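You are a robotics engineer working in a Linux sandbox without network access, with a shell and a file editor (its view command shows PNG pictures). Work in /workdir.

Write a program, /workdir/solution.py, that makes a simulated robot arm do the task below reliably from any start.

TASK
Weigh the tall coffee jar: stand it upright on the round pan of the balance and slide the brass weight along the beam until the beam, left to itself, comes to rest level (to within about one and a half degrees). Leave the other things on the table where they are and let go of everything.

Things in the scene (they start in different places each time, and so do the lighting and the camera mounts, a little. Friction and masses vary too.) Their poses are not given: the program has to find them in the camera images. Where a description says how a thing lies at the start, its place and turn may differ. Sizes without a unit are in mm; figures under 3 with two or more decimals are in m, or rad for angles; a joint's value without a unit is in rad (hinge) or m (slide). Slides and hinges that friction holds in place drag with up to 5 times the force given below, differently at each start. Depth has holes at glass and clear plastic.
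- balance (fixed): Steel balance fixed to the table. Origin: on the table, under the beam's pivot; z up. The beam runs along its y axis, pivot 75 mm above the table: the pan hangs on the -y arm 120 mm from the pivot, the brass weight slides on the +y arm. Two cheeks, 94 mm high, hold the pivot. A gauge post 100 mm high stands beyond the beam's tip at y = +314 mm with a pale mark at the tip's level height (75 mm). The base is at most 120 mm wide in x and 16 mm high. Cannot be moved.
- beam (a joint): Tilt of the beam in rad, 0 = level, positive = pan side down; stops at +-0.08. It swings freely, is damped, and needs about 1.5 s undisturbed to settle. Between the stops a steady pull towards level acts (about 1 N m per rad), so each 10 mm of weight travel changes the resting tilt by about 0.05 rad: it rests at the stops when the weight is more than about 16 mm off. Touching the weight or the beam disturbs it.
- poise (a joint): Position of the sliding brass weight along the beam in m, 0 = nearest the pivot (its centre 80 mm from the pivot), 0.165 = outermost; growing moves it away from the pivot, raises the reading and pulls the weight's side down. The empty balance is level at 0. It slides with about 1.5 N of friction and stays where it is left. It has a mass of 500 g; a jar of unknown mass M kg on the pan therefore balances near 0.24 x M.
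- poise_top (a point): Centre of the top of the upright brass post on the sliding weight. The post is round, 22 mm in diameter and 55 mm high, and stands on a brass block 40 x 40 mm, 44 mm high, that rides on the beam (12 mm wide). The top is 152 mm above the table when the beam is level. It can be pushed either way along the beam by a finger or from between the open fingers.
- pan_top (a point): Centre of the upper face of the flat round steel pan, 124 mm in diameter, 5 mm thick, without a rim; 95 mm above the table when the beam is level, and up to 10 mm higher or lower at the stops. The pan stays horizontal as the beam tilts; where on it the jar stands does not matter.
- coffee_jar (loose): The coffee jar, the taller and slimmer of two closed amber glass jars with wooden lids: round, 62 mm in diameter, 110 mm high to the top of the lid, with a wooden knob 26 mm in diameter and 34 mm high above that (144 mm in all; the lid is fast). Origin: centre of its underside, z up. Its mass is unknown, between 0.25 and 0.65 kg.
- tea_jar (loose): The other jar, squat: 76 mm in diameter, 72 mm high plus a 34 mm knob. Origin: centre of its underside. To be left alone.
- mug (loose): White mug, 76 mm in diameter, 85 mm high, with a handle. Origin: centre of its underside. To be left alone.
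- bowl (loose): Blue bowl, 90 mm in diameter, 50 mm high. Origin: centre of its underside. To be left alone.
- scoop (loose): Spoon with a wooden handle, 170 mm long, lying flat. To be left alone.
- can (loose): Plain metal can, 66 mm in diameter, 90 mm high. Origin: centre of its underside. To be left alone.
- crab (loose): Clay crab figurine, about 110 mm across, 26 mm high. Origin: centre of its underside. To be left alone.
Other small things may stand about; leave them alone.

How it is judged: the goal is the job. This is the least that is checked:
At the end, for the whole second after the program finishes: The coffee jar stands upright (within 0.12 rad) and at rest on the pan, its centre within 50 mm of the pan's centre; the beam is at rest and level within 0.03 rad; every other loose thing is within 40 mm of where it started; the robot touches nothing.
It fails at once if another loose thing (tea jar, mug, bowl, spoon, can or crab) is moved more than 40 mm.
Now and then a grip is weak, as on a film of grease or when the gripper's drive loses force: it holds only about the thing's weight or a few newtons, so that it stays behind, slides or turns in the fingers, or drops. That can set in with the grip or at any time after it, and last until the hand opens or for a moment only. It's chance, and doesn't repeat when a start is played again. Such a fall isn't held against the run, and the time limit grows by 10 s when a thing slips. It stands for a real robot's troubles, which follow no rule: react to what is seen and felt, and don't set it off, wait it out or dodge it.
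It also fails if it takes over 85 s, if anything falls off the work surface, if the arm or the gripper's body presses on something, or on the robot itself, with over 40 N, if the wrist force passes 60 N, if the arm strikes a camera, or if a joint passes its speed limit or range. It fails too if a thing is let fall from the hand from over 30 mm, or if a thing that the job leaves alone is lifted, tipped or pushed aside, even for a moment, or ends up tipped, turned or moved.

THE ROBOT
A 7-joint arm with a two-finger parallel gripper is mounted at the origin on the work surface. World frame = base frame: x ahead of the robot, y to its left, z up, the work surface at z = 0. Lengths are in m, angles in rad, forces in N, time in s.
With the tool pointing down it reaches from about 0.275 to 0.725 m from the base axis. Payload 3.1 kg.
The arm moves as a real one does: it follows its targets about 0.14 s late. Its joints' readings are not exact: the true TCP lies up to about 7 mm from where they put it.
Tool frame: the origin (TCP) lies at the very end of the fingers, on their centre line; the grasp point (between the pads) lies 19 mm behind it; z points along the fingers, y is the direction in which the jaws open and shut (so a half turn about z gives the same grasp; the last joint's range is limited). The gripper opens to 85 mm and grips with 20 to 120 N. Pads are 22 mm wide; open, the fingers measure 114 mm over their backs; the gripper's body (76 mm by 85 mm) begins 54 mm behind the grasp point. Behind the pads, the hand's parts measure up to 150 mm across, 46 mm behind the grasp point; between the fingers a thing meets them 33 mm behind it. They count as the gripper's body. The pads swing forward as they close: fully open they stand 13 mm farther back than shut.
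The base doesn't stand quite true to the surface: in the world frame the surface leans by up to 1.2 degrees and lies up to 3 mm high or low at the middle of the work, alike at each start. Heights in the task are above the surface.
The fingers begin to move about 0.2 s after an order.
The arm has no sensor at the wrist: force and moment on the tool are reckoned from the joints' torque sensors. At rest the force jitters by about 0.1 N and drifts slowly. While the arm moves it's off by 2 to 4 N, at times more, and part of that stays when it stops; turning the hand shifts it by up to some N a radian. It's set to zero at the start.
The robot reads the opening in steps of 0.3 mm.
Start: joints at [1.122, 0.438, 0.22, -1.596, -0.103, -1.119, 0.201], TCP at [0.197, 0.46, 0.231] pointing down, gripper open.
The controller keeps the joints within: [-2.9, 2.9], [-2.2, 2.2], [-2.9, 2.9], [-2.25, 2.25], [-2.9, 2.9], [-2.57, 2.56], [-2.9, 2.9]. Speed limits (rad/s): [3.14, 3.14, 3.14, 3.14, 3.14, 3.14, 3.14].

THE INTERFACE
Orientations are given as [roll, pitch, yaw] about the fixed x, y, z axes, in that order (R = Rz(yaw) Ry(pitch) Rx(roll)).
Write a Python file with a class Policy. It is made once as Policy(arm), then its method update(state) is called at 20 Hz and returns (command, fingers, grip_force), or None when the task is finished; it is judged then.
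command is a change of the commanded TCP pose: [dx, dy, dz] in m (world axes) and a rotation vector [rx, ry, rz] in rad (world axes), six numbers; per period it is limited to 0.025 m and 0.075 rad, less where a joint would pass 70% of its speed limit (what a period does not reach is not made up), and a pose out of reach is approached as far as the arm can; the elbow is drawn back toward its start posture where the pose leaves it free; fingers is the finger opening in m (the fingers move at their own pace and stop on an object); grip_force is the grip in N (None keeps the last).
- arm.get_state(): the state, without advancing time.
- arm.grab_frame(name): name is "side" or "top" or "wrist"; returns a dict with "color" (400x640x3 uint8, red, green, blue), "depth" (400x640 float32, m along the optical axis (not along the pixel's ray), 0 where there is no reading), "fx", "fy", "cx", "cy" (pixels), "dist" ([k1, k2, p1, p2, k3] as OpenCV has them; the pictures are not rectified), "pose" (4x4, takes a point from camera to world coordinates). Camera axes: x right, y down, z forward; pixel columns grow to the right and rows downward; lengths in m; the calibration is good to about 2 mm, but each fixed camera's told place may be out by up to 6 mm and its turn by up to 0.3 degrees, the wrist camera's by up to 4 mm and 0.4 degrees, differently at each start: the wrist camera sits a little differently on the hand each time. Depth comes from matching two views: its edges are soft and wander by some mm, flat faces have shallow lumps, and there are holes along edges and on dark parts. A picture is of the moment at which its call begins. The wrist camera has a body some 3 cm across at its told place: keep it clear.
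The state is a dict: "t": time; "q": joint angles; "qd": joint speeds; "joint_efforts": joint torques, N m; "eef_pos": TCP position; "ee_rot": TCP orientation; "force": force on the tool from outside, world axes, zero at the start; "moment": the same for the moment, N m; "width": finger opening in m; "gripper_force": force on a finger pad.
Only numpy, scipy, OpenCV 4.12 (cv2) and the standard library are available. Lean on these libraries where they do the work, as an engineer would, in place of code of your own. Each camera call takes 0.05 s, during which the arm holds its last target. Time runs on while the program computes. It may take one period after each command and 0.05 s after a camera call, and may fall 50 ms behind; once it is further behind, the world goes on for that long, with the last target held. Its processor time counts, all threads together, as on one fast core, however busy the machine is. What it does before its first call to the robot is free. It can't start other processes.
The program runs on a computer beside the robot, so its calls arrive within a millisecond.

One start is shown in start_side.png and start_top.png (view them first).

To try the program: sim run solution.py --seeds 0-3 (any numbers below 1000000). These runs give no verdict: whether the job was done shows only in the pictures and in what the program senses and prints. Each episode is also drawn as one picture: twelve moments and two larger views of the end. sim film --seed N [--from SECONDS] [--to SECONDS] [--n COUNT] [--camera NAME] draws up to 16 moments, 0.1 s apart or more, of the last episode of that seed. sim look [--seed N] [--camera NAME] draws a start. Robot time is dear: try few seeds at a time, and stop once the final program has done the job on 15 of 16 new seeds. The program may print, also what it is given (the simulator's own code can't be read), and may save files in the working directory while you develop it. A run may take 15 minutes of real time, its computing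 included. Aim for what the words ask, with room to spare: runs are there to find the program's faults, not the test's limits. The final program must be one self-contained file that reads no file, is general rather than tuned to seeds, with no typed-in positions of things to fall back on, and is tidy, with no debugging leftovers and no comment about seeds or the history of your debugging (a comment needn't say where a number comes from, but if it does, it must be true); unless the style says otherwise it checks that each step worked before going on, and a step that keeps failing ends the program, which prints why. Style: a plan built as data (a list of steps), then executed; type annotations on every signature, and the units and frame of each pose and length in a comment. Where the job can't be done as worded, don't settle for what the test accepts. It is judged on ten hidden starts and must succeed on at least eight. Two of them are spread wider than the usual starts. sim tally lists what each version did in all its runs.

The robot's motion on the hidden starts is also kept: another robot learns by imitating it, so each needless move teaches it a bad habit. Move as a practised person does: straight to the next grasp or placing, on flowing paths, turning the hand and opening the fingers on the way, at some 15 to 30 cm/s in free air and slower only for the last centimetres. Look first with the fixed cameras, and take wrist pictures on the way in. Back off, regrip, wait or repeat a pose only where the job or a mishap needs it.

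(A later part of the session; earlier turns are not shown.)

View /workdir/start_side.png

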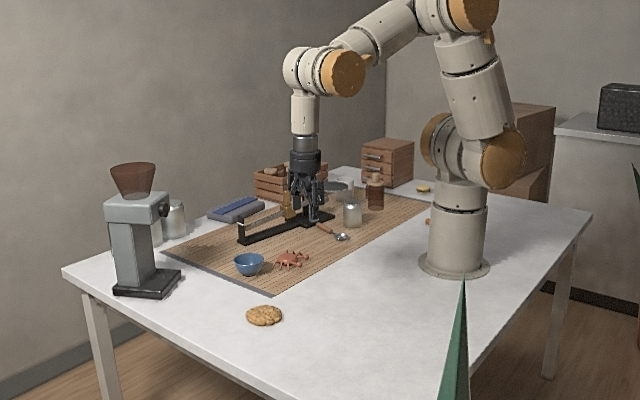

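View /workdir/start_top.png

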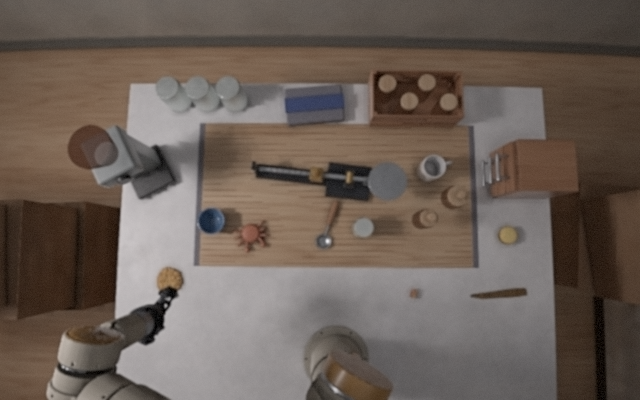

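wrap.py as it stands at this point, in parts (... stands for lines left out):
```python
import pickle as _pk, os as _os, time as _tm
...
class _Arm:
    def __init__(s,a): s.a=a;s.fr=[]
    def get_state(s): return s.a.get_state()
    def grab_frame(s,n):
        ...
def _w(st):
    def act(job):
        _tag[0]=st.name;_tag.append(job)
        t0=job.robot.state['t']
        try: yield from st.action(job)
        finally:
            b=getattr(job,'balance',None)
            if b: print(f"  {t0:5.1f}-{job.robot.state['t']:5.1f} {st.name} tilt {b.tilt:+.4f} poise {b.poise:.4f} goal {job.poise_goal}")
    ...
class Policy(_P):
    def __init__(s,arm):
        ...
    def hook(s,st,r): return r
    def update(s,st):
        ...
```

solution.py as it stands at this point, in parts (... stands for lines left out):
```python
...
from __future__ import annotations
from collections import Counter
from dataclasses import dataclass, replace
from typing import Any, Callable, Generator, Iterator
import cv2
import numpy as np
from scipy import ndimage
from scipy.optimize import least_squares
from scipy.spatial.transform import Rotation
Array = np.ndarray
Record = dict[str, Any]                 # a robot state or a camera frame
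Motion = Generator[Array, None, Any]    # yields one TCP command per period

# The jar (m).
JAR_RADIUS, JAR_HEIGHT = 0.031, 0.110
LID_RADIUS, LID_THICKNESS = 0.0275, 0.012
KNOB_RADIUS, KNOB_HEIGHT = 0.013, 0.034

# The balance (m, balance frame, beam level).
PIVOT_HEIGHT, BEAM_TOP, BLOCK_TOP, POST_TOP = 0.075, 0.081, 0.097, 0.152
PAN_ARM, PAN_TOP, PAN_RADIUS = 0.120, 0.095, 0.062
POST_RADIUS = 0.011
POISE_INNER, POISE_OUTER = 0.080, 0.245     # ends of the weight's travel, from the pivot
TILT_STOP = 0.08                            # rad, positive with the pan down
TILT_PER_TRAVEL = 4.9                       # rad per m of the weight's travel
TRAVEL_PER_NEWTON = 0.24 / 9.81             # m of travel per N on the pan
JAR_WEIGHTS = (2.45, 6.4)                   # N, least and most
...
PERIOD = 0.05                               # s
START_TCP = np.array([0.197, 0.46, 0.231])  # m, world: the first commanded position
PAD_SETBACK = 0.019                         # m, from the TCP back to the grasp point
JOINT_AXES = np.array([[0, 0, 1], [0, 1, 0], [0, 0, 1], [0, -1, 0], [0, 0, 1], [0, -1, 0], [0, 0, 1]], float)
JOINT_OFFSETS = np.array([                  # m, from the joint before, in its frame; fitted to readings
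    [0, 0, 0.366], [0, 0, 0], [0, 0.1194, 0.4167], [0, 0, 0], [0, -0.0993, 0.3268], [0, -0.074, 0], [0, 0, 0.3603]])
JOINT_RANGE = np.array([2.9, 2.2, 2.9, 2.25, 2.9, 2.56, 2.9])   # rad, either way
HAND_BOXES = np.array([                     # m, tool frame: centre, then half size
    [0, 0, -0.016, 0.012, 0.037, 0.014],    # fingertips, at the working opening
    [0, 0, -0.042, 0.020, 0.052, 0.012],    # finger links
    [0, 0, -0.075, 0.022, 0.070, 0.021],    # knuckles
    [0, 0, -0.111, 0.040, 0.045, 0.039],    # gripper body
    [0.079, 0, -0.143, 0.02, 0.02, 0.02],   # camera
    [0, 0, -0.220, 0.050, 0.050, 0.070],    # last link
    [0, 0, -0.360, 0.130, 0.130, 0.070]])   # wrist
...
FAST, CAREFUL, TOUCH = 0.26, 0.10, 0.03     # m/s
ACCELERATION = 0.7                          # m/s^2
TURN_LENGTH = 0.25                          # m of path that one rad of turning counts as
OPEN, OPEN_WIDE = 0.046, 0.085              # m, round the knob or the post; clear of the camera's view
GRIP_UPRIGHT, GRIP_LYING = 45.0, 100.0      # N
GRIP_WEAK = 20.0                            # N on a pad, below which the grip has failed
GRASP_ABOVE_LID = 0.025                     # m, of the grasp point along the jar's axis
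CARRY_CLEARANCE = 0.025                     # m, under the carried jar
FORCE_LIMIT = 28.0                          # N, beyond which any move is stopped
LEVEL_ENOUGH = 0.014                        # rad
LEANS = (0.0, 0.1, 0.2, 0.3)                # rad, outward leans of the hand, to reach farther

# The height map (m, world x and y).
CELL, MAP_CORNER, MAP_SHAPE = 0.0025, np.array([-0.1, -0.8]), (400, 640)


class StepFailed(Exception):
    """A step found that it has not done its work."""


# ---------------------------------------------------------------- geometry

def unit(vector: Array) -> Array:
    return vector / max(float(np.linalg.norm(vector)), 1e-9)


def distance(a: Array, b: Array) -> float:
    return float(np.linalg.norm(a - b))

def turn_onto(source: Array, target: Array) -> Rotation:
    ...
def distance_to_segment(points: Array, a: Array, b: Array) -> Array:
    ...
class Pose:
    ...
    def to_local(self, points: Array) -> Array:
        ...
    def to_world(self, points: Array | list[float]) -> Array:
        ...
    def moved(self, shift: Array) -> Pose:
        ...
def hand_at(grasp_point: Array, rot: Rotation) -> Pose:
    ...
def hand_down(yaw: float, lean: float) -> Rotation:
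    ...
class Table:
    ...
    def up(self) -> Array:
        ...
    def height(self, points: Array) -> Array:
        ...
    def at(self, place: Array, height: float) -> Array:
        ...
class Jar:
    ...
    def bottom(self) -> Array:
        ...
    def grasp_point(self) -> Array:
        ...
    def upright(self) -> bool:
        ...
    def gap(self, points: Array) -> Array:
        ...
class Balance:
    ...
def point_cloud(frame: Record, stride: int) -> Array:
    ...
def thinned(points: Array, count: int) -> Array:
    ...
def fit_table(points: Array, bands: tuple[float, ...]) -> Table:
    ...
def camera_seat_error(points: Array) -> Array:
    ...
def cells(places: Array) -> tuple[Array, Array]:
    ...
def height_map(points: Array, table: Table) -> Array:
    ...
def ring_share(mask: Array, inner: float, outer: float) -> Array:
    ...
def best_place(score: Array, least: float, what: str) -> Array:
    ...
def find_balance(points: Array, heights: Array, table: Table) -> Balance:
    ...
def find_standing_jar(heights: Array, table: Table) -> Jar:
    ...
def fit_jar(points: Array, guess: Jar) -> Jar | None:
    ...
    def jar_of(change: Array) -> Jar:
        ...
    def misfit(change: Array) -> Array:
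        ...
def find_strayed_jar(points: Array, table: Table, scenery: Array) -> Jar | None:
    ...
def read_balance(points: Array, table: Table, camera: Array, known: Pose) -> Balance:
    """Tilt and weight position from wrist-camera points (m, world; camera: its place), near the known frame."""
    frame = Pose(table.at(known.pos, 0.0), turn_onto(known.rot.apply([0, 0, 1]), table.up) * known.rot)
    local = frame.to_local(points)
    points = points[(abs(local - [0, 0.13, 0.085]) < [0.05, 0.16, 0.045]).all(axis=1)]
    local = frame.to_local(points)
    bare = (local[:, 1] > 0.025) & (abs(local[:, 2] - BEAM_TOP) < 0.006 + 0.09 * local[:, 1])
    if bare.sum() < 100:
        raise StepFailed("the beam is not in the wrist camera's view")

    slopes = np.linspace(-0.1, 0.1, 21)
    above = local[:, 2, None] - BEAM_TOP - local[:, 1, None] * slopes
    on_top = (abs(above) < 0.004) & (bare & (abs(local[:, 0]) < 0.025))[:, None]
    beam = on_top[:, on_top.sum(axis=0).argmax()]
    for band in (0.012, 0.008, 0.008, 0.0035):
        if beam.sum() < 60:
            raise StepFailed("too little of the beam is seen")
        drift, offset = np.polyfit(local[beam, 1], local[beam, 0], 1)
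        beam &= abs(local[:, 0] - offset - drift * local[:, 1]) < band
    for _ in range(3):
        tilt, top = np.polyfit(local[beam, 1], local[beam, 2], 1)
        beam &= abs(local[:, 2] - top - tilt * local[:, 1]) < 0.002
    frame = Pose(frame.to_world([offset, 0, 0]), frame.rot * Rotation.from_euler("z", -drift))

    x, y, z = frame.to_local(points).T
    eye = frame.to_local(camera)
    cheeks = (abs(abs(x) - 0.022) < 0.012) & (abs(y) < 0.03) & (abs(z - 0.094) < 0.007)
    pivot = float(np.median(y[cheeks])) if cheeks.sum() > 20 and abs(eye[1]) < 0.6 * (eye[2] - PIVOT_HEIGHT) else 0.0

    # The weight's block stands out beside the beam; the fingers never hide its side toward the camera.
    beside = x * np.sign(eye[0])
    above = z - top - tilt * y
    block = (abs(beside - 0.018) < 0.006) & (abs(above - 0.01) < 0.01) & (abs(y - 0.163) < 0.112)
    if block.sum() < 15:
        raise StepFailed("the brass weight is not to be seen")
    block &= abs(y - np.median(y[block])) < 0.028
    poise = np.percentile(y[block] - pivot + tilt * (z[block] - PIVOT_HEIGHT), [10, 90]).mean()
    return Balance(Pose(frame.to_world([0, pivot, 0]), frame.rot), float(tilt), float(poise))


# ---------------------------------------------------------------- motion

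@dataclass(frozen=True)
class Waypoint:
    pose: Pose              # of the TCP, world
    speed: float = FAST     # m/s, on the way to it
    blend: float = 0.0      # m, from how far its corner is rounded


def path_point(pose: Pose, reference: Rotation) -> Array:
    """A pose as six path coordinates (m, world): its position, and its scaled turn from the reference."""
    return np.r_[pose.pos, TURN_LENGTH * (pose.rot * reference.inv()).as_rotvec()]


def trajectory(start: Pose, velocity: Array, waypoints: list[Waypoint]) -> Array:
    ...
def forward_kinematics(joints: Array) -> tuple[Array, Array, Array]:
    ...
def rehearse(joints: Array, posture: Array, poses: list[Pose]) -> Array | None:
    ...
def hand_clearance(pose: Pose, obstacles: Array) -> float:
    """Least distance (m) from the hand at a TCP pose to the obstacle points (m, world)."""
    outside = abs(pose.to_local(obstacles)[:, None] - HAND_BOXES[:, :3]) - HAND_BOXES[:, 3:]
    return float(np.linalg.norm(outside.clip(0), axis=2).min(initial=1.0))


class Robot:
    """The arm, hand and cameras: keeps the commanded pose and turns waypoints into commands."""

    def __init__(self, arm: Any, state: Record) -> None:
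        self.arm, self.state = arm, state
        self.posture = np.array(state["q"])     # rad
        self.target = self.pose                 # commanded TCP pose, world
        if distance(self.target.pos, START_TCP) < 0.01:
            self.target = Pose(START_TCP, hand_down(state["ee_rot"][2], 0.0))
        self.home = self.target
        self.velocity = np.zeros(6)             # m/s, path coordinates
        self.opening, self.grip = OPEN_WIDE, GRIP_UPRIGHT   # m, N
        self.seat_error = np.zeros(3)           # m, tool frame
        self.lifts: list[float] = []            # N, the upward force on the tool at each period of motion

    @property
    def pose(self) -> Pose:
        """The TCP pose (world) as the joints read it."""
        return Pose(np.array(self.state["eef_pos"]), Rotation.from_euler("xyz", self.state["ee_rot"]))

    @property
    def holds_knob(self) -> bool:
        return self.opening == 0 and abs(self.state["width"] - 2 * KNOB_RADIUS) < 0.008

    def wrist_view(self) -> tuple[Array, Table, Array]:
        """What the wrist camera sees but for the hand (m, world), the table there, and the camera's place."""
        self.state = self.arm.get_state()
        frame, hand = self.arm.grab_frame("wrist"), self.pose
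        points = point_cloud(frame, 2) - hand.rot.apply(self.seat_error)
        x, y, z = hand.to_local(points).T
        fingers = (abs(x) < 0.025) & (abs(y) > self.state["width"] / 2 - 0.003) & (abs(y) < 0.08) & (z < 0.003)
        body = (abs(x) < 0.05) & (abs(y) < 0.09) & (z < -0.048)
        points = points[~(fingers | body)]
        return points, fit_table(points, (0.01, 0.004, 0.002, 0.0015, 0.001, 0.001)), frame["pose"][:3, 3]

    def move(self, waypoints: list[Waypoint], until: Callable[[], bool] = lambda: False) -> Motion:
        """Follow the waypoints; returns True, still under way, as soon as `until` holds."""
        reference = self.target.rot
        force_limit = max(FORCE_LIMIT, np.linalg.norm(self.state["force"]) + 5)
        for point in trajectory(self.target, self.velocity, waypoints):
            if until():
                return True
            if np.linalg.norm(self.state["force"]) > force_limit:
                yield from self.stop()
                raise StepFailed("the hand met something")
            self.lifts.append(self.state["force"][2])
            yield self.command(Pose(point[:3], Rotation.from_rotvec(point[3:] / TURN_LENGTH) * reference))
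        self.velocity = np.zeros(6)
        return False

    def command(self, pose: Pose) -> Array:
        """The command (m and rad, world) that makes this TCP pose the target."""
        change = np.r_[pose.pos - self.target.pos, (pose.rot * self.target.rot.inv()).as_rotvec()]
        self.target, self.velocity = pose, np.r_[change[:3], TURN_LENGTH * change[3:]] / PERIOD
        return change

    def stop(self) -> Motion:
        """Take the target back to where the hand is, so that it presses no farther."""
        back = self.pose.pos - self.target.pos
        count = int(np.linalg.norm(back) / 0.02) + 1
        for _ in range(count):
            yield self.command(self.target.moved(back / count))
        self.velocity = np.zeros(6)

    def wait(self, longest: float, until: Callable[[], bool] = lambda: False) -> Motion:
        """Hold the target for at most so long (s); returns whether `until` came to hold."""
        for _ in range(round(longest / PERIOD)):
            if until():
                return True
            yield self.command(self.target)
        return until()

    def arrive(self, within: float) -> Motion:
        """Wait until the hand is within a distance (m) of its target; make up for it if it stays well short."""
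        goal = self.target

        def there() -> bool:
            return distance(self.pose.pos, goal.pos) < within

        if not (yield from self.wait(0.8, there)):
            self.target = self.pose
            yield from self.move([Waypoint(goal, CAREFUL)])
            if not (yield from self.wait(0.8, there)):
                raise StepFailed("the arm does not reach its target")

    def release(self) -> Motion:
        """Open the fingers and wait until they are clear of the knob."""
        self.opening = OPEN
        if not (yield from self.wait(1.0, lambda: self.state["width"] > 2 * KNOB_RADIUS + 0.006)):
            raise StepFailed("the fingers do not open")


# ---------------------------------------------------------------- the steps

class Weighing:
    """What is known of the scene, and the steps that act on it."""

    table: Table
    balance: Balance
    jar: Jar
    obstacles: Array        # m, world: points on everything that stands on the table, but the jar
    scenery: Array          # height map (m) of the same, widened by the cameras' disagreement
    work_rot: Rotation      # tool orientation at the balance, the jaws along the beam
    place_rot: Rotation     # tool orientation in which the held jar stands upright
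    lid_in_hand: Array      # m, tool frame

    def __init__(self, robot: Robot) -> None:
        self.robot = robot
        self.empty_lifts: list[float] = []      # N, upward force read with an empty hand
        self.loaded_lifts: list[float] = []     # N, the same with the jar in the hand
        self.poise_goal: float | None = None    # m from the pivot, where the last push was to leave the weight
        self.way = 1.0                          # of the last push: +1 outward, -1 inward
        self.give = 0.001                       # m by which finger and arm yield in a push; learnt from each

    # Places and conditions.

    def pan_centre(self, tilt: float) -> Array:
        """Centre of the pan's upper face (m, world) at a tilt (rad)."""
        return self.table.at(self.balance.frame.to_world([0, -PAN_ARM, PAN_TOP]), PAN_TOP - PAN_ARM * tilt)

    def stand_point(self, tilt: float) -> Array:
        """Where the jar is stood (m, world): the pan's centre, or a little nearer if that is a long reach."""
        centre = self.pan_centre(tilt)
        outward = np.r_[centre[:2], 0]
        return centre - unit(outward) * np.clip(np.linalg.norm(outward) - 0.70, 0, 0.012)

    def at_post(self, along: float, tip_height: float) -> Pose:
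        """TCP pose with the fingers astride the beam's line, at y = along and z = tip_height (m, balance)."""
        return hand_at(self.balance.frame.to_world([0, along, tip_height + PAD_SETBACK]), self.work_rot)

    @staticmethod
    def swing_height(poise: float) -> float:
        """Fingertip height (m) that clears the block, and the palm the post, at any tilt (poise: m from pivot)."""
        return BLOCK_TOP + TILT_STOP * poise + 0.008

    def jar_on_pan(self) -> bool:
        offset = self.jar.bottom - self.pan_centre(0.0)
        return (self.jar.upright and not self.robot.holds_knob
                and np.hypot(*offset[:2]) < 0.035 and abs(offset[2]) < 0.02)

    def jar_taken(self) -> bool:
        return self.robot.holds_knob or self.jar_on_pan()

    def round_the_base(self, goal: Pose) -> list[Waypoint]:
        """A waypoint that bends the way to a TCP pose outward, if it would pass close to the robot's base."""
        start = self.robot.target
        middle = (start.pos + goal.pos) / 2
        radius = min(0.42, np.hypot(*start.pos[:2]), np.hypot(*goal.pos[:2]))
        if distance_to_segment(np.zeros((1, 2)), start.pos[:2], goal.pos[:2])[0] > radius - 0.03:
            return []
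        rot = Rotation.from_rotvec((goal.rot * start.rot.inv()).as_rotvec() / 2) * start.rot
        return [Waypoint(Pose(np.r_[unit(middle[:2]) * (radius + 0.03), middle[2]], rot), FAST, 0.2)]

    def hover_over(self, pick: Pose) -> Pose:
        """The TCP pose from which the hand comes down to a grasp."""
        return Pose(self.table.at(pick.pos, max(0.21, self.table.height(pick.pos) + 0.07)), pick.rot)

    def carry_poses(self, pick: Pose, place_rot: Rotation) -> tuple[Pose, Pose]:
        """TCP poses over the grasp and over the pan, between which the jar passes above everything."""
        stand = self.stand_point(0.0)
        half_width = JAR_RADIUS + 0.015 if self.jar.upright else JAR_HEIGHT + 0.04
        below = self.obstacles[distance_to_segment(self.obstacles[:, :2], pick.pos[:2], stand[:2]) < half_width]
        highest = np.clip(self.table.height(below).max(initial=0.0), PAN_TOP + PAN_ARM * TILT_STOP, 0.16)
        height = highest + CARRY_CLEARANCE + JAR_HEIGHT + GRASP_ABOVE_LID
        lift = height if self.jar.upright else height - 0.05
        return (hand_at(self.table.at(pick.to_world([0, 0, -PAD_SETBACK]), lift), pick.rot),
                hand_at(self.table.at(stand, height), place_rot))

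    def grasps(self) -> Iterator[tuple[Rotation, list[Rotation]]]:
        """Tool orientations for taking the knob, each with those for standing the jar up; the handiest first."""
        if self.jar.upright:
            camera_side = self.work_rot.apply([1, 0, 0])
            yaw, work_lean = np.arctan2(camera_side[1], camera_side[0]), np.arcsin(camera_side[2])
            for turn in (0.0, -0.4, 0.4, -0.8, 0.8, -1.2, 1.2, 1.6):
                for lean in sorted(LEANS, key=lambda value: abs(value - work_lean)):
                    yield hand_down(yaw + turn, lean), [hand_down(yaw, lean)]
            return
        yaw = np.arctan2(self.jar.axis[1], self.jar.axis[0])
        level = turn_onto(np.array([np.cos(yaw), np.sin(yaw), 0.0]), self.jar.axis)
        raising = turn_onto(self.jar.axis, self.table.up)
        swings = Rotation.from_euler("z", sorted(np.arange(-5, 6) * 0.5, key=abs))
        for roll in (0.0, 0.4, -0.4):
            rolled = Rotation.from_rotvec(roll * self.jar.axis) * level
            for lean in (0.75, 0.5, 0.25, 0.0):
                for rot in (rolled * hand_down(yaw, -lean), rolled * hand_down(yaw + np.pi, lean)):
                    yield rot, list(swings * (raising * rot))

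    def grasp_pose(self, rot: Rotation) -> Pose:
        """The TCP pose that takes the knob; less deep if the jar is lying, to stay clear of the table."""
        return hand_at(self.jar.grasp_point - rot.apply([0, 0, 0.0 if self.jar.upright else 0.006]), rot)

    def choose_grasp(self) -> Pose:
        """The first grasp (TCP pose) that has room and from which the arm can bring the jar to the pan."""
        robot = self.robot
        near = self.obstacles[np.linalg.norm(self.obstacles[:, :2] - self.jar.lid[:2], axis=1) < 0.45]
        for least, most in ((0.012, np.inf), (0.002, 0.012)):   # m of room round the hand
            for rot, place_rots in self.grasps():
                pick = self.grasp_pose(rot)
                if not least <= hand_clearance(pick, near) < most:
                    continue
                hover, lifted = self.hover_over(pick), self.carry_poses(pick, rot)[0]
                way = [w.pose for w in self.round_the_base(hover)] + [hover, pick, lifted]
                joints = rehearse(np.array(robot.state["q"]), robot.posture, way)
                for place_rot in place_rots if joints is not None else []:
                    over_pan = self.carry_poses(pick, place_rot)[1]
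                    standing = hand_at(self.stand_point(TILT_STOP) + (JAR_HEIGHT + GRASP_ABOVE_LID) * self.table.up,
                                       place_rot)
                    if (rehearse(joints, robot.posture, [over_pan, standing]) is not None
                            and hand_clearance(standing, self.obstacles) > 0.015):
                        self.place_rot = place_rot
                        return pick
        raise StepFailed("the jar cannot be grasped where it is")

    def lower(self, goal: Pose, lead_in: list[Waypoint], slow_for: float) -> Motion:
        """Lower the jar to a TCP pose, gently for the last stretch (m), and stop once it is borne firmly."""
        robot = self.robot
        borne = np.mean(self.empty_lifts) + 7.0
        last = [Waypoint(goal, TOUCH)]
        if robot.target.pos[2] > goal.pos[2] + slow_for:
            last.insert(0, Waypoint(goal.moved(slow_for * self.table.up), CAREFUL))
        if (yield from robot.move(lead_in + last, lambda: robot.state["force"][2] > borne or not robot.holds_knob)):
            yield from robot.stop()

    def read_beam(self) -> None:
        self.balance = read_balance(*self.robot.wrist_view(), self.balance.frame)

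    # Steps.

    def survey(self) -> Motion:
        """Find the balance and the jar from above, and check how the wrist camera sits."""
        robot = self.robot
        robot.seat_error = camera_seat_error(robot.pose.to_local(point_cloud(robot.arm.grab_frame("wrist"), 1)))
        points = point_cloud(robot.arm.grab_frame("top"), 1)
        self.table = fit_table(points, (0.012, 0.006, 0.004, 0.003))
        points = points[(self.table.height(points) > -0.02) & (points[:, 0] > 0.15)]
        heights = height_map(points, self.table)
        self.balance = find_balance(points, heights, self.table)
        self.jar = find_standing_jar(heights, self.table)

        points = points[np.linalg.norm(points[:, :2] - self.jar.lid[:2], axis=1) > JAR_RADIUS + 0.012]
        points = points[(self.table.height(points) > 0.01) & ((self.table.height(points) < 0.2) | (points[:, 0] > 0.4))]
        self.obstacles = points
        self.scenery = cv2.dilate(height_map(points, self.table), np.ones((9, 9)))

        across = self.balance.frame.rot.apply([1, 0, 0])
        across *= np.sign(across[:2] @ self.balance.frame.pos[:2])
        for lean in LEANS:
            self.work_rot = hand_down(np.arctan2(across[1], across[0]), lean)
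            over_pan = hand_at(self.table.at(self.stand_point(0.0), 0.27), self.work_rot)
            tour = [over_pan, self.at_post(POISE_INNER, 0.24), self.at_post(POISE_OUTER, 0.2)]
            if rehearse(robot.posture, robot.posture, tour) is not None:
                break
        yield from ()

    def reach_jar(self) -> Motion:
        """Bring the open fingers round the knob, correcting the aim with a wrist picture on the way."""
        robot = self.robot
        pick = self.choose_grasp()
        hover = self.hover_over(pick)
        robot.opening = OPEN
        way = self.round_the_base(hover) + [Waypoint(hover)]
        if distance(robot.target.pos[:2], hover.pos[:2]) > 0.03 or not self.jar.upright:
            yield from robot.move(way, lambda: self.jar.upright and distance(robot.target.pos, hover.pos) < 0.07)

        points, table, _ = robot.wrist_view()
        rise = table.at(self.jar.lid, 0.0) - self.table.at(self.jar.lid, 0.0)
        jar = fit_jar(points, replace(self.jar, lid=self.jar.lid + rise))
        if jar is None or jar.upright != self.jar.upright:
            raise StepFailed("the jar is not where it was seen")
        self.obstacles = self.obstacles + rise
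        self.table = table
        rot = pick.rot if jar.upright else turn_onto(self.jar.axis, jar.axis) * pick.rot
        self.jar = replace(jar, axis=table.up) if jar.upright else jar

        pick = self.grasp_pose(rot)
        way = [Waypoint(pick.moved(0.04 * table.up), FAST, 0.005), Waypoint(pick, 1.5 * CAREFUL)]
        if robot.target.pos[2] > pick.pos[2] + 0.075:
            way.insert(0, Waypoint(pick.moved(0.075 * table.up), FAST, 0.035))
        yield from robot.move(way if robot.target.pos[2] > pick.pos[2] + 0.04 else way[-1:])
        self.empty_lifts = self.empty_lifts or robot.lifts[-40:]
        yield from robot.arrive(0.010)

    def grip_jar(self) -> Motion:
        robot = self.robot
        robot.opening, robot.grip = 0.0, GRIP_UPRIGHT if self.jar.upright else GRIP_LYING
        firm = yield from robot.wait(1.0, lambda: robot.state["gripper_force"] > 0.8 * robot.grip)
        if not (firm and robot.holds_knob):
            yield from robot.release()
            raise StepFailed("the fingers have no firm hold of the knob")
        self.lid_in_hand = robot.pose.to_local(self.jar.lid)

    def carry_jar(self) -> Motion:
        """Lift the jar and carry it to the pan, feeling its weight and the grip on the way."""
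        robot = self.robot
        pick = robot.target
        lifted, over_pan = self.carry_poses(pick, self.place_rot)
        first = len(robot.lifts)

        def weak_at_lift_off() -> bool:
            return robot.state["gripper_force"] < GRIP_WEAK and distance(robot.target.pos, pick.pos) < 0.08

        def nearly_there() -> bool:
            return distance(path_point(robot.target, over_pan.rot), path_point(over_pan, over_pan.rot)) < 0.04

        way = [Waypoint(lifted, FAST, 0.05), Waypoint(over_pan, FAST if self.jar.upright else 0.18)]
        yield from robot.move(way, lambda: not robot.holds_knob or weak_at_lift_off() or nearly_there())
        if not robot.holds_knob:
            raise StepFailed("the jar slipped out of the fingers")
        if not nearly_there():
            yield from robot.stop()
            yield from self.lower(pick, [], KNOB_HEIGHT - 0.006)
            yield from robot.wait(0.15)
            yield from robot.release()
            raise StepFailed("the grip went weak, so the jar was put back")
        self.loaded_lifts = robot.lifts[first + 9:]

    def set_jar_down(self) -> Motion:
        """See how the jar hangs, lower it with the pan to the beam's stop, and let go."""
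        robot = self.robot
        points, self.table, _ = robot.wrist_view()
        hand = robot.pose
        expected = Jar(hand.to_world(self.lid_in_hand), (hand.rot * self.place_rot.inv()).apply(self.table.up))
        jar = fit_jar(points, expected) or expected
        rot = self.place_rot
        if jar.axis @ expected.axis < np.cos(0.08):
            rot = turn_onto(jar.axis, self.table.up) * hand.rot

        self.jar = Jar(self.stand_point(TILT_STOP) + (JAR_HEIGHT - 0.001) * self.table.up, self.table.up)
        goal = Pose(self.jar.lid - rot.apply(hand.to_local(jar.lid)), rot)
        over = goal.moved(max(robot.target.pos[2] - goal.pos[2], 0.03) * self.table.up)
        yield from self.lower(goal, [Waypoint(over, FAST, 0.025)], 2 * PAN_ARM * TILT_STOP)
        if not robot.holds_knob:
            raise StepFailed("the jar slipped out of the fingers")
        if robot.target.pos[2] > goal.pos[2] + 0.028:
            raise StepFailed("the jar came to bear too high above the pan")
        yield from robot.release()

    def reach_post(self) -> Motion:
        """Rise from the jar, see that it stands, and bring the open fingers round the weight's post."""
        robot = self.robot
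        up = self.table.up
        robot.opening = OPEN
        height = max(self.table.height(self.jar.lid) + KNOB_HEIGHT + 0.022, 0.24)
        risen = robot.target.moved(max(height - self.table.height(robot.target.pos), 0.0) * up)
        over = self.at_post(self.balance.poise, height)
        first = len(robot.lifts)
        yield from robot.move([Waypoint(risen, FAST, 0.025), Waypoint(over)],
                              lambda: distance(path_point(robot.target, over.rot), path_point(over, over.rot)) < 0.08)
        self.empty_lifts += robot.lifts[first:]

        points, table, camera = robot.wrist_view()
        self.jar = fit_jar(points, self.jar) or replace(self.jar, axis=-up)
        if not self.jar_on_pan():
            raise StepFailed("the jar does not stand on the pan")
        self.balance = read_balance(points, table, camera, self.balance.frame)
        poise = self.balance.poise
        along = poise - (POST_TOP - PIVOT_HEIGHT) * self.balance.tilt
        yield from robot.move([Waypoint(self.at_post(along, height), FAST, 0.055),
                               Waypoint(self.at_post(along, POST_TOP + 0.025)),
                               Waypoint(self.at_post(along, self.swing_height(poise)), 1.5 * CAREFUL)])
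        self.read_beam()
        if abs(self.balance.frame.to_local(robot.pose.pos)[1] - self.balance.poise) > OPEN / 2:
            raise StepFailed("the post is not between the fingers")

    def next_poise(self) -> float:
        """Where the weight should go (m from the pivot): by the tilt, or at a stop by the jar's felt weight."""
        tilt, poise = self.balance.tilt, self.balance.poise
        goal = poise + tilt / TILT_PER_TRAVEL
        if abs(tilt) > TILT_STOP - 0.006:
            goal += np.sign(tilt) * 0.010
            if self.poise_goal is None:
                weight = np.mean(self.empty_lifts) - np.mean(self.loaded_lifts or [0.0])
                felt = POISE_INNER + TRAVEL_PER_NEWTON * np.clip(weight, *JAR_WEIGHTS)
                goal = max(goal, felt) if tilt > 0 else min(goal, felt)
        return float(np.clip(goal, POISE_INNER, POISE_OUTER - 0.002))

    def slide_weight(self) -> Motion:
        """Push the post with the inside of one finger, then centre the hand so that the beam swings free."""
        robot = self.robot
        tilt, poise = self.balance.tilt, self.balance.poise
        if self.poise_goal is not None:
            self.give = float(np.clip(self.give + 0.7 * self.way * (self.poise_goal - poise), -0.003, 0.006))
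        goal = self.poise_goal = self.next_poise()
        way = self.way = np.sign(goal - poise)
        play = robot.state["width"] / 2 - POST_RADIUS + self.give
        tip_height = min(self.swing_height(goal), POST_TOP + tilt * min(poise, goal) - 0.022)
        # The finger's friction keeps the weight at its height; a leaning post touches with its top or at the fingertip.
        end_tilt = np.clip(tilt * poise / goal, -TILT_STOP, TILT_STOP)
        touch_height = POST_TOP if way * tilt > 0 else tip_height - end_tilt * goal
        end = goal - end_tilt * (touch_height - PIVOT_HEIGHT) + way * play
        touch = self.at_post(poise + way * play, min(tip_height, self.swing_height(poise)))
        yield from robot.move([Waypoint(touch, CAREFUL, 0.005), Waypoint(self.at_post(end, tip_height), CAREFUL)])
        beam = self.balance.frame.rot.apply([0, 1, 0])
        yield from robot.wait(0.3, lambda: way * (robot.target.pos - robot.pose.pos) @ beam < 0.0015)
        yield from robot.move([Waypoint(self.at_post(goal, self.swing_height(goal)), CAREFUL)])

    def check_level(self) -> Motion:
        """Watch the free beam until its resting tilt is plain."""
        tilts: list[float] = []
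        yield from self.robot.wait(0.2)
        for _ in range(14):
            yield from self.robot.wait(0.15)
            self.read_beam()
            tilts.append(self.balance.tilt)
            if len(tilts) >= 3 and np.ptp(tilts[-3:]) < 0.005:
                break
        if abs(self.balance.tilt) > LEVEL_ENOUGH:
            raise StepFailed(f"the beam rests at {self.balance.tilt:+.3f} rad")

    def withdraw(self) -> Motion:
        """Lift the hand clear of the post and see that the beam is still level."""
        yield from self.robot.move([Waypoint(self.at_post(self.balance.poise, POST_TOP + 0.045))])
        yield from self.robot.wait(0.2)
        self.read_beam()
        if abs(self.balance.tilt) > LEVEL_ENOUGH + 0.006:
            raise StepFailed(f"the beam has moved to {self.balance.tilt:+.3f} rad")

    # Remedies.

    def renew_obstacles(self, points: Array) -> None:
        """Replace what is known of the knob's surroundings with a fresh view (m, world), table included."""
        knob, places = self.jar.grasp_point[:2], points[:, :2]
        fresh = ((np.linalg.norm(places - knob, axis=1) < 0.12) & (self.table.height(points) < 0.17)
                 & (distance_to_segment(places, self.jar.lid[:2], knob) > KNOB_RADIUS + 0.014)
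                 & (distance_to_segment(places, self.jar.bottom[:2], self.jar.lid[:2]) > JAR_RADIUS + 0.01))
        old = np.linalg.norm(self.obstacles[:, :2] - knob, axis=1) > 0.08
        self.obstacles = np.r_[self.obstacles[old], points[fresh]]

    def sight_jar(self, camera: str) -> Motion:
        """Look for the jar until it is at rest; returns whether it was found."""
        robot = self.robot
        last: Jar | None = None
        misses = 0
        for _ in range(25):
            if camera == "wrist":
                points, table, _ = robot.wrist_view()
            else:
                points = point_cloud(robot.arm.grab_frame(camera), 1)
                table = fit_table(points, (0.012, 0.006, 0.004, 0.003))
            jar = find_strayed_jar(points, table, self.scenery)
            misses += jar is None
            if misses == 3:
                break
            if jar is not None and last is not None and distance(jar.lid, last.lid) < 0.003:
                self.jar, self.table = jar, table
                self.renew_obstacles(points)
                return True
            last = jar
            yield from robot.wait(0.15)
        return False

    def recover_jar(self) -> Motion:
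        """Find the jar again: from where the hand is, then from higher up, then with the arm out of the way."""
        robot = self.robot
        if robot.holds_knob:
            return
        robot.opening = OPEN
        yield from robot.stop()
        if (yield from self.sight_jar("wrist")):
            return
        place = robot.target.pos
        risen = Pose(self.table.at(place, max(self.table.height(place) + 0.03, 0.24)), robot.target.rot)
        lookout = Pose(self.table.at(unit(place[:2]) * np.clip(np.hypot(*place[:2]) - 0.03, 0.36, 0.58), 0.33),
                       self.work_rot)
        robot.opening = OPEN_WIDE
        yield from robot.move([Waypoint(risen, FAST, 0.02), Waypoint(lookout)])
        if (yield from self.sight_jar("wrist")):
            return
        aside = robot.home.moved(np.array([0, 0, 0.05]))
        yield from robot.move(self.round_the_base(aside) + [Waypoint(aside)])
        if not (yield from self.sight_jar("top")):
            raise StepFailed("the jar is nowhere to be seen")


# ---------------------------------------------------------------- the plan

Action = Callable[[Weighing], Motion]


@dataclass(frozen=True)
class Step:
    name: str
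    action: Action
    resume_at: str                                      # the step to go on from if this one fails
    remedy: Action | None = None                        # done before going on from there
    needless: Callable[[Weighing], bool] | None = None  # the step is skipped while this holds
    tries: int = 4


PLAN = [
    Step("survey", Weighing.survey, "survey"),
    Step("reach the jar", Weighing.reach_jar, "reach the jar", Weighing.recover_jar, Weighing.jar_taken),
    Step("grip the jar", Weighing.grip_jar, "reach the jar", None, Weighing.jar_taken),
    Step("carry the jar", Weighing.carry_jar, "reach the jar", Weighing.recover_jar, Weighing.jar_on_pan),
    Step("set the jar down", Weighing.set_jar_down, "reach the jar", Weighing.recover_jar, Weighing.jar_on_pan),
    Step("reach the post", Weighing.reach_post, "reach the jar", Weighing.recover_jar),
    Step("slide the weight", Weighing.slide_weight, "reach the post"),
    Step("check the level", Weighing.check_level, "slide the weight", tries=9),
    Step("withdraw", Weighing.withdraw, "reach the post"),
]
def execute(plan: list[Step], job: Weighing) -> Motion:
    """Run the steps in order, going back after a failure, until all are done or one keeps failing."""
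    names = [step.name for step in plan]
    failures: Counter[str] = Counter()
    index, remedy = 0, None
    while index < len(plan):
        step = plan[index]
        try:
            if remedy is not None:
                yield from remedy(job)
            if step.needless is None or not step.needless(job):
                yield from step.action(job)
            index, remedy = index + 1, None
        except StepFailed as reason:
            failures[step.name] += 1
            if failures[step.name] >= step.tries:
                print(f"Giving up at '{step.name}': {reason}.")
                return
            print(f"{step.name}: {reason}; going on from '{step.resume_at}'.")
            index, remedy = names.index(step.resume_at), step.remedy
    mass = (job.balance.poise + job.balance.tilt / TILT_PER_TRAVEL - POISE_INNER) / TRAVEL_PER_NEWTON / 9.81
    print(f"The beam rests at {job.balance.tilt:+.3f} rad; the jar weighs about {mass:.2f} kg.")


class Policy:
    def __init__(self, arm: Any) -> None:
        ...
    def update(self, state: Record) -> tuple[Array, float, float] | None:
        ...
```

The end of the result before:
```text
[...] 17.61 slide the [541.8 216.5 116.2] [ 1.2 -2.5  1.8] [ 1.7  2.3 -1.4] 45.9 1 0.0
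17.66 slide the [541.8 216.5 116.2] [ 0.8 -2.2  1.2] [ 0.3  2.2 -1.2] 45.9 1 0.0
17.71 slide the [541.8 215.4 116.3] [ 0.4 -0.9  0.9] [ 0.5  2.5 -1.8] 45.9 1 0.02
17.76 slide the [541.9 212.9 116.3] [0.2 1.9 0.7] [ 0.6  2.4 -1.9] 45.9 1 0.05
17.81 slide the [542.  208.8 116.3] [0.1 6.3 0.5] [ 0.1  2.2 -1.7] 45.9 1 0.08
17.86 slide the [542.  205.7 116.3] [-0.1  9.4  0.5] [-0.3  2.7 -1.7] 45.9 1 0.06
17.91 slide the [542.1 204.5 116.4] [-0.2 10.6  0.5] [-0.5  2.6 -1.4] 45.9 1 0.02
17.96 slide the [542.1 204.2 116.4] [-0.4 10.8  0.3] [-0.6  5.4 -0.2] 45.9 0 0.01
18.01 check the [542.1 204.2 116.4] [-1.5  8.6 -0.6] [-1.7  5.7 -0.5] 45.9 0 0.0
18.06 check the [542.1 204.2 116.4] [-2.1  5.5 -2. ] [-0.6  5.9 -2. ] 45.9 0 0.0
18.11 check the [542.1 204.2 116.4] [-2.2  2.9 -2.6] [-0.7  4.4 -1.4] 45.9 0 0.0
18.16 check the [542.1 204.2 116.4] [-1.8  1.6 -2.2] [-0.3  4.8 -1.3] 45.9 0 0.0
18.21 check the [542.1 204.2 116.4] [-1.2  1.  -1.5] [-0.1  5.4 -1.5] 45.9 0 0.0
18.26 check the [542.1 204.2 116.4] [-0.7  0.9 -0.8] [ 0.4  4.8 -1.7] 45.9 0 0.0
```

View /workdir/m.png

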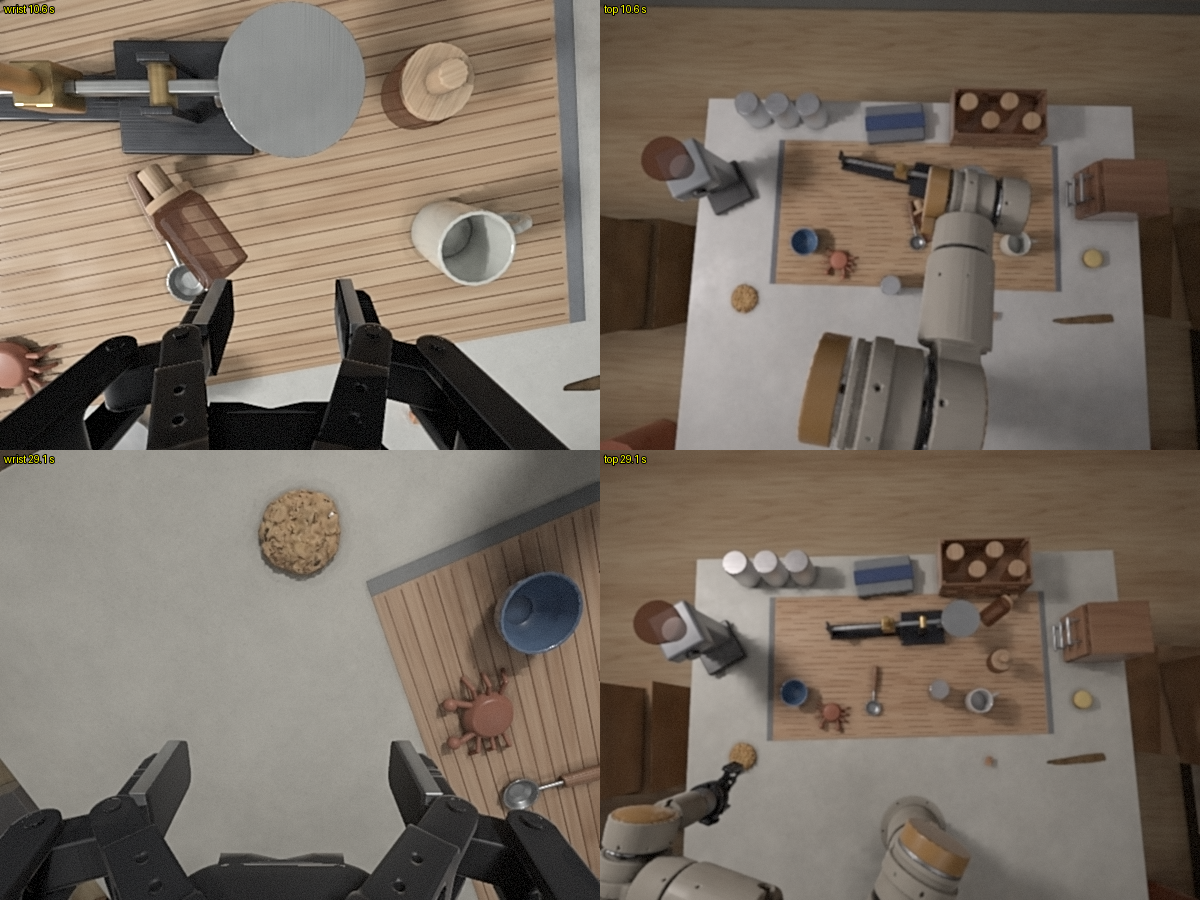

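```bash
cd /workdir; python3 - <<'E'
s=open('solution.py').read()
def rep(a,b):
    global s
    assert s.count(a)==1,(s.count(a),a)
    s=s.replace(a,b)
rep("0.0 if self.jar.upright else 0.006","0.0 if self.jar.upright else 0.010")
rep("LEVEL_ENOUGH = 0.014 ","LEVEL_ENOUGH = 0.015 ")
rep("LEANS = (0.0","PUSH_GIVE = 0.002                           # m by which finger, arm and beam yield in a push\nLEANS = (0.0")
rep('''class StepFailed(Exception):
    """A step found that it has not done its work."""
''','''class StepFailed(Exception):
    """A step found that it has not done its work."""


class JarLost(StepFailed):
    """The whole search for the jar was in vain, so another try would be too."""
''')
rep('raise StepFailed("the jar is nowhere to be seen")','raise JarLost("the jar is nowhere to be seen")')
rep("if failures[step.name] >= step.tries:","if failures[step.name] >= step.tries or isinstance(reason, JarLost):")
# pivot
a=s.index("    x, y, z = frame.to_local(points).T\n    eye");b=s.index("# ---------------------------------------------------------------- motion")
s=s[:a]+'''    # The weight's block stands out beside the beam; the fingers never hide its side toward the camera.
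    x, y, z = frame.to_local(points).T
    beside = x * np.sign(frame.to_local(camera)[0])
    above = z - top - tilt * y
    block = (abs(beside - 0.018) < 0.006) & (abs(above - 0.01) < 0.01) & (abs(y - 0.163) < 0.112)
    if block.sum() < 15:
        raise StepFailed("the brass weight is not to be seen")
    block &= abs(y - np.median(y[block])) < 0.028
    poise = np.percentile(y[block] + tilt * (z[block] - PIVOT_HEIGHT), [10, 90]).mean()
    return Balance(frame, float(tilt), float(poise))


def centred_on_pivot(balance: Balance, points: Array) -> Balance:
    """The balance with its origin moved along the beam to the tops of the cheeks among the points (m, world)."""
    x, y, z = balance.frame.to_local(points).T
    cheeks = (abs(abs(x) - 0.022) < 0.012) & (abs(y) < 0.03) & (abs(z - CHEEK_TOP) < 0.007)
    pivot = float(np.median(y[cheeks])) if cheeks.sum() > 20 else 0.0
    return Balance(Pose(balance.frame.to_world([0, pivot, 0]), balance.frame.rot), balance.tilt, balance.poise - pivot)


'''+s[b:]
rep("PIVOT_HEIGHT, BEAM_TOP, BLOCK_TOP, POST_TOP = 0.075, 0.081, 0.097, 0.152","PIVOT_HEIGHT, BEAM_TOP, CHEEK_TOP, BLOCK_TOP, POST_TOP = 0.075, 0.081, 0.094, 0.097, 0.152")
rep('''        self.poise_goal: float | None = None    # m from the pivot, where the last push was to leave the weight
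        self.way = 1.0                          # of the last push: +1 outward, -1 inward
        self.give = 0.001                       # m by which finger and arm yield in a push; learnt from each
''','''        self.pushed = False                     # whether the weight has been slid yet
''')
rep("if self.poise_goal is None:\n                weight","if not self.pushed:\n                weight")
rep("        yield from ()\n","        yield from ()   # looking needs no motion\n")
rep("self.loaded_lifts = robot.lifts[first + 9:]","self.loaded_lifts += robot.lifts[first + 9:]     # from when the jar has surely left the table")
rep('''    def jar_taken(self) -> bool:''','''    def beam_level(self) -> bool:
        return abs(self.balance.tilt) < LEVEL_ENOUGH

    def jar_taken(self) -> bool:''')
rep("if abs(self.balance.tilt) > LEVEL_ENOUGH:\n","if not self.beam_level():\n")
a=s.index("    def reach_post(");b=s.index("    def next_poise(")
s=s[:a]+'''    def leave_jar(self) -> Motion:
        """Rise from the jar and make for the weight, seeing on the way that the jar stands."""
        robot = self.robot
        robot.opening = OPEN
        slant = np.hypot(*robot.target.rot.apply([0, 0, 1])[:2])
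        rise = CRUISE_HEIGHT + 0.06 * slant - self.table.height(robot.target.pos)
        over = self.at_post(self.balance.poise, CRUISE_HEIGHT)
        way = [Waypoint(robot.target.moved(max(rise, 0.0) * self.table.up), FAST, 0.025), Waypoint(over)]
        first = len(robot.lifts)
        yield from robot.move(way, lambda: robot.path_to(over) < 0.08)
        self.empty_lifts += robot.lifts[first:]

        points, table, camera = robot.wrist_view()
        jar = fit_jar(points, self.jar)
        self.jar = jar or self.jar
        if jar is None or not self.jar_on_pan():
            raise StepFailed("the jar does not stand on the pan")
        self.balance = centred_on_pivot(read_balance(points, table, camera, self.balance.frame), points)

    def reach_post(self) -> Motion:
        """Bring the open fingers down round the weight's post."""
        robot = self.robot
        poise = self.balance.poise
        along = poise - (POST_TOP - PIVOT_HEIGHT) * self.balance.tilt
        hand = self.balance.frame.to_local(robot.target.pos)
        height = max(hand[2], POST_TOP + 0.045)
        way = [Waypoint(self.at_post(along, height), FAST, height - POST_TOP - 0.04),
               Waypoint(self.at_post(along, POST_TOP + 0.025)),
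               Waypoint(self.at_post(along, self.swing_height(poise)), 1.5 * CAREFUL)]
        if hand[2] < POST_TOP + 0.03:
            way.insert(0, Waypoint(robot.target.moved((height - hand[2]) * self.table.up), FAST, 0.01))
        yield from robot.move(way)
        self.read_beam()
        if abs(self.balance.frame.to_local(robot.pose.pos)[1] - self.balance.poise) > OPEN / 2:
            raise StepFailed("the post is not between the fingers")

'''+s[b:]
rep("FORCE_LIMIT = 28.0","CRUISE_HEIGHT = 0.252                       # m, of the fingertips, clear of the jar on the pan\nFORCE_LIMIT = 28.0")
rep('''        def nearly_there() -> bool:
            return distance(path_point(robot.target, over_pan.rot), path_point(over_pan, over_pan.rot)) < 0.04
''','''        def nearly_there() -> bool:
            return robot.path_to(over_pan) < 0.04
''')
rep('''    def wrist_view(self)''','''    def path_to(self, pose: Pose) -> float:
        """Length (m) of the straight path, turning included, from the target to a TCP pose."""
        return distance(path_point(self.target, pose.rot), path_point(pose, pose.rot))

    def wrist_view(self)''')
a=s.index("    def slide_weight(");b=s.index("    def check_level(")
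s=s[:a]+'''    def slide_weight(self) -> Motion:
        """Push the post with the inside of one finger, then centre the hand so that the beam swings free."""
        robot = self.robot
        tilt, poise, goal = self.balance.tilt, self.balance.poise, self.next_poise()
        self.pushed = True
        sense = np.sign(goal - poise)
        push = self.balance.frame.rot.apply([0, sense, 0])
        play = robot.state["width"] / 2 - POST_RADIUS
        tip_height = min(self.swing_height(goal), POST_TOP + tilt * min(poise, goal) - 0.022)
        # The finger's friction keeps the weight at its height; a leaning post touches with its top or at the fingertip.
        end_tilt = np.clip(tilt * poise / goal, -TILT_STOP, TILT_STOP)
        touch_height = POST_TOP if sense * tilt > 0 else tip_height - end_tilt * goal
        end = goal - end_tilt * (touch_height - PIVOT_HEIGHT) + sense * (play + PUSH_GIVE)
        touch = self.at_post(poise + sense * play, min(tip_height, self.swing_height(poise)))
        way = [Waypoint(touch, CAREFUL, 0.005), Waypoint(self.at_post(end, tip_height), CAREFUL)]
        for _ in range(4):
            yield from robot.move(way)
            yield from robot.wait(0.3, lambda: (robot.target.pos - robot.pose.pos) @ push < 0.0015)
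            self.read_beam()
            short = sense * (goal - self.balance.poise)
            if short < max(0.0015, 0.12 * abs(goal - poise)):
                break
            if short > 0.012:
                raise StepFailed("the weight has not followed the finger")
            way = [Waypoint(robot.target.moved(short * push), TOUCH)]
        yield from robot.move([Waypoint(self.at_post(self.balance.poise, self.swing_height(goal)), CAREFUL)])

'''+s[b:]
rep('''    Step("reach the post", Weighing.reach_post, "reach the jar", Weighing.recover_jar),
    Step("slide the weight", Weighing.slide_weight, "reach the post"),
''','''    Step("leave the jar", Weighing.leave_jar, "reach the jar", Weighing.recover_jar),
    Step("reach the post", Weighing.reach_post, "reach the post"),
    Step("slide the weight", Weighing.slide_weight, "reach the post", None, Weighing.beam_level),
''')
open('solution.py','w').write(s)
s=open('wrap.py').read()
s=s.replace(" goal {job.poise_goal}","")
s=s.replace("            if b: print","            if b and st.name not in('survey','grip the jar','set the jar down'): print")
open('wrap.py','w').write(s)
E
mkdir -p old; mv logs/* old/; cat solution.py wrap.py > dev.py; sim run dev.py --seeds 8-15
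```

```text
seed 8: ran (17.84 s, 0.09 s of it while the program computed)
  peaks (forces smoothed over 0.04 s; joint_speed as a share of its limit): {'wrist_N': 13.9, 'joint_speed': 0.27}
  printed:
        0.0-  4.3 reach the jar tilt -0.0455 poise 0.0961
        4.7-  5.9 carry the jar tilt -0.0455 poise 0.0961
        7.5-  8.5 leave the jar tilt +0.0800 poise 0.0945
        8.5-  9.9 reach the post tilt +0.0804 poise 0.0950
        9.9- 11.3 slide the weight tilt +0.0752 poise 0.1615
       11.3- 12.2 check the level tilt -0.0441 poise 0.1602
    check the level: the beam rests at -0.044 rad; going on from 'slide the weight'.
       12.2- 13.0 slide the weight tilt -0.0438 poise 0.1492
       13.0- 14.0 check the level tilt +0.0187 poise 0.1488
    check the level: the beam rests at +0.019 rad; going on from 'slide the weight'.
       14.0- 14.8 slide the weight tilt +0.0140 poise 0.1529
       14.8- 15.5 check the level tilt -0.0066 poise 0.1533
       15.5- 16.5 withdraw tilt -0.0071 poise 0.1534
    The beam rests at -0.007 rad; the jar weighs about 0.30 kg.
    felt 3.056596484118191 3.378165294531598 15
    log 1799221551.869
seed 9: ran (18.02 s, 0.17 s of it while the program computed)
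  peaks (forces smoothed over 0.04 s; joint_speed as a share of its limit): {'wrist_N': 10.1, 'joint_speed': 0.24}
  printed:
        0.0-  5.0 reach the jar tilt -0.0510 poise 0.1176
        5.4-  7.1 carry the jar tilt -0.0510 poise 0.1176
        8.7-  9.8 leave the jar tilt +0.0815 poise 0.1135
        9.8- 11.2 reach the post tilt +0.0805 poise 0.1159
       11.2- 12.7 slide the weight tilt +0.0674 poise 0.1709
       12.7- 13.9 check the level tilt -0.0493 poise 0.1699
    check the level: the beam rests at -0.049 rad; going on from 'slide the weight'.
       13.9- 14.8 slide the weight tilt -0.0504 poise 0.1592
       14.8- 15.7 check the level tilt +0.0070 poise 0.1598
       15.7- 16.7 withdraw tilt +0.0069 poise 0.1596
    The beam rests at +0.007 rad; the jar weighs about 0.34 kg.
    felt 3.7465517473954404 3.692233980177975 25
    log 1799221551.867
seed 10: ran (17.47 s, 0.12 s of it while the program computed)
  peaks (forces smoothed over 0.04 s; joint_speed as a share of its limit): {'wrist_N': 9.7, 'joint_speed': 0.24}
  printed:
        0.0-  4.9 reach the jar tilt -0.0384 poise 0.0902
        5.3-  7.0 carry the jar tilt -0.0384 poise 0.0902
        8.6-  9.6 leave the jar tilt +0.0809 poise 0.0902
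        9.6- 10.9 reach the post tilt +0.0817 poise 0.0911
       10.9- 12.6 slide the weight tilt +0.0709 poise 0.1616
       12.6- 13.6 check the level tilt -0.0230 poise 0.1614
    check the level: the beam rests at -0.023 rad; going on from 'slide the weight'.
       13.6- 14.4 slide the weight tilt -0.0166 poise 0.1559
       14.4- 15.2 check the level tilt +0.0041 poise 0.1561
       15.2- 16.1 withdraw tilt +0.0039 poise 0.1565
    The beam rests at +0.004 rad; the jar weighs about 0.32 kg.
    felt 3.3584678836972115 3.0864144229824655 24
    log 1799221552.174
seed 11: ran (18.82 s, 0.12 s of it while the program computed)
  peaks (forces smoothed over 0.04 s; joint_speed as a share of its limit): {'wrist_N': 15.51, 'joint_speed': 0.2}
  printed:
        0.0-  4.3 reach the jar tilt -0.0671 poise 0.1149
        4.7-  5.9 carry the jar tilt -0.0671 poise 0.1149
        7.5-  8.6 leave the jar tilt +0.0825 poise 0.1111
        8.6-  9.9 reach the post tilt +0.0833 poise 0.1125
        9.9- 11.7 slide the weight tilt +0.0773 poise 0.2180
       11.7- 13.2 check the level tilt -0.0223 poise 0.2170
    check the level: the beam rests at -0.022 rad; going on from 'slide the weight'.
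       13.2- 14.0 slide the weight tilt -0.0219 poise 0.2105
       14.0- 15.0 check the level tilt +0.0158 poise 0.2099
    check the level: the beam rests at +0.016 rad; going on from 'slide the weight'.
       15.0- 15.8 slide the weight tilt +0.0119 poise 0.2132
       15.8- 16.5 check the level tilt -0.0067 poise 0.2139
       16.5- 17.5 withdraw tilt -0.0051 poise 0.2143
    The beam rests at -0.005 rad; the jar weighs about 0.56 kg.
    felt 5.6445629112956155 5.116879431265789 15
    log 1799221552.311
seed 12: ran (14.66 s, 0.06 s of it while the program computed)
  peaks (forces smoothed over 0.04 s; joint_speed as a share of its limit): {'wrist_N': 16.93, 'joint_speed': 0.37}
  printed:
        0.0-  4.1 reach the jar tilt +0.0229 poise 0.0843
        4.5-  5.8 carry the jar tilt +0.0229 poise 0.0843
        7.4-  8.4 leave the jar tilt +0.0823 poise 0.0773
        8.4-  9.7 reach the post tilt +0.0814 poise 0.0793
        9.7- 11.4 slide the weight tilt +0.0616 poise 0.1493
       11.4- 12.4 check the level tilt -0.0013 poise 0.1489
       12.4- 13.3 withdraw tilt -0.0005 poise 0.1493
    The beam rests at -0.000 rad; the jar weighs about 0.29 kg.
    felt 2.492154597504632 3.380519666489272 18
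    log 1799221592.196
seed 13: ran (23.42 s, 0.53 s of it while the program computed)
  peaks (forces smoothed over 0.04 s; joint_speed as a share of its limit): {'wrist_N': 13.87, 'joint_speed': 0.4}
  printed:
        0.0-  4.5 reach the jar tilt -0.0638 poise 0.1082
        4.9-  5.8 carry the jar tilt -0.0638 poise 0.1082
    carry the jar: the grip went weak, so the jar was put back; going on from 'reach the jar'.
        6.0-  9.4 reach the jar tilt -0.0638 poise 0.1082
        9.8- 12.3 carry the jar tilt -0.0638 poise 0.1082
       14.4- 15.5 leave the jar tilt +0.0809 poise 0.1028
       15.5- 16.8 reach the post tilt +0.0803 poise 0.1058
       16.8- 18.4 slide the weight tilt +0.0697 poise 0.1633
       18.4- 19.3 check the level tilt -0.0657 poise 0.1624
    check the level: the beam rests at -0.066 rad; going on from 'slide the weight'.
       19.3- 20.2 slide the weight tilt -0.0647 poise 0.1497
       20.2- 21.1 check the level tilt +0.0007 poise 0.1491
       21.1- 22.1 withdraw tilt +0.0012 poise 0.1483
    The beam rests at +0.001 rad; the jar weighs about 0.29 kg.
    felt 3.5363742391045525 2.9859645330048794 42
    log 1799221597.541
seed 14: ran (17.89 s, 0.14 s of it while the program computed)
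  peaks (forces smoothed over 0.04 s; joint_speed as a share of its limit): {'wrist_N': 14.75, 'joint_speed': 0.19}
  printed:
        0.0-  4.8 reach the jar tilt -0.0553 poise 0.1216
        5.2-  7.2 carry the jar tilt -0.0553 poise 0.1216
        8.8- 10.0 leave the jar tilt +0.0817 poise 0.1216
       10.0- 11.3 reach the post tilt +0.0815 poise 0.1216
       11.3- 12.8 slide the weight tilt +0.0808 poise 0.1811
       12.8- 14.0 check the level tilt -0.0349 poise 0.1801
    check the level: the beam rests at -0.035 rad; going on from 'slide the weight'.
       14.0- 14.8 slide the weight tilt -0.0315 poise 0.1729
       14.8- 15.6 check the level tilt +0.0098 poise 0.1717
       15.6- 16.5 withdraw tilt +0.0077 poise 0.1716
    The beam rests at +0.008 rad; the jar weighs about 0.39 kg.
    felt 3.971615583741926 4.105944506493971 31
    log 1799221597.914
seed 15: ran (16.47 s, 0.12 s of it while the program computed)
  peaks (forces smoothed over 0.04 s; joint_speed as a share of its limit): {'wrist_N': 11.48, 'joint_speed': 0.2}
  printed:
        0.0-  4.4 reach the jar tilt -0.0607 poise 0.0987
        4.8-  5.9 carry the jar tilt -0.0607 poise 0.0987
        7.6-  8.7 leave the jar tilt +0.0818 poise 0.0941
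        8.7- 10.1 reach the post tilt +0.0835 poise 0.0952
       10.1- 11.5 slide the weight tilt +0.0746 poise 0.1677
       11.5- 12.4 check the level tilt -0.0496 poise 0.1678
    check the level: the beam rests at -0.050 rad; going on from 'slide the weight'.
       12.4- 13.2 slide the weight tilt -0.0450 poise 0.1569
       13.2- 14.2 check the level tilt +0.0077 poise 0.1565
       14.2- 15.1 withdraw tilt +0.0067 poise 0.1572
    The beam rests at +0.007 rad; the jar weighs about 0.33 kg.
    felt 3.1345552971613824 4.0072678710052765 13
    log 1799221607.181
seed 8 drawn, picture: /workdir/pics/film_38_8.png
seed 9 drawn, picture: /workdir/pics/film_38_9.png
seed 10 drawn, picture: /workdir/pics/film_38_10.png
seed 11 drawn, picture: /workdir/pics/film_38_11.png
seed 12 drawn, picture: /workdir/pics/film_38_12.png
seed 13 drawn, picture: /workdir/pics/film_38_13.png
seed 14 drawn, picture: /workdir/pics/film_38_14.png
seed 15 drawn, picture: /workdir/pics/film_38_15.png
8 run
```

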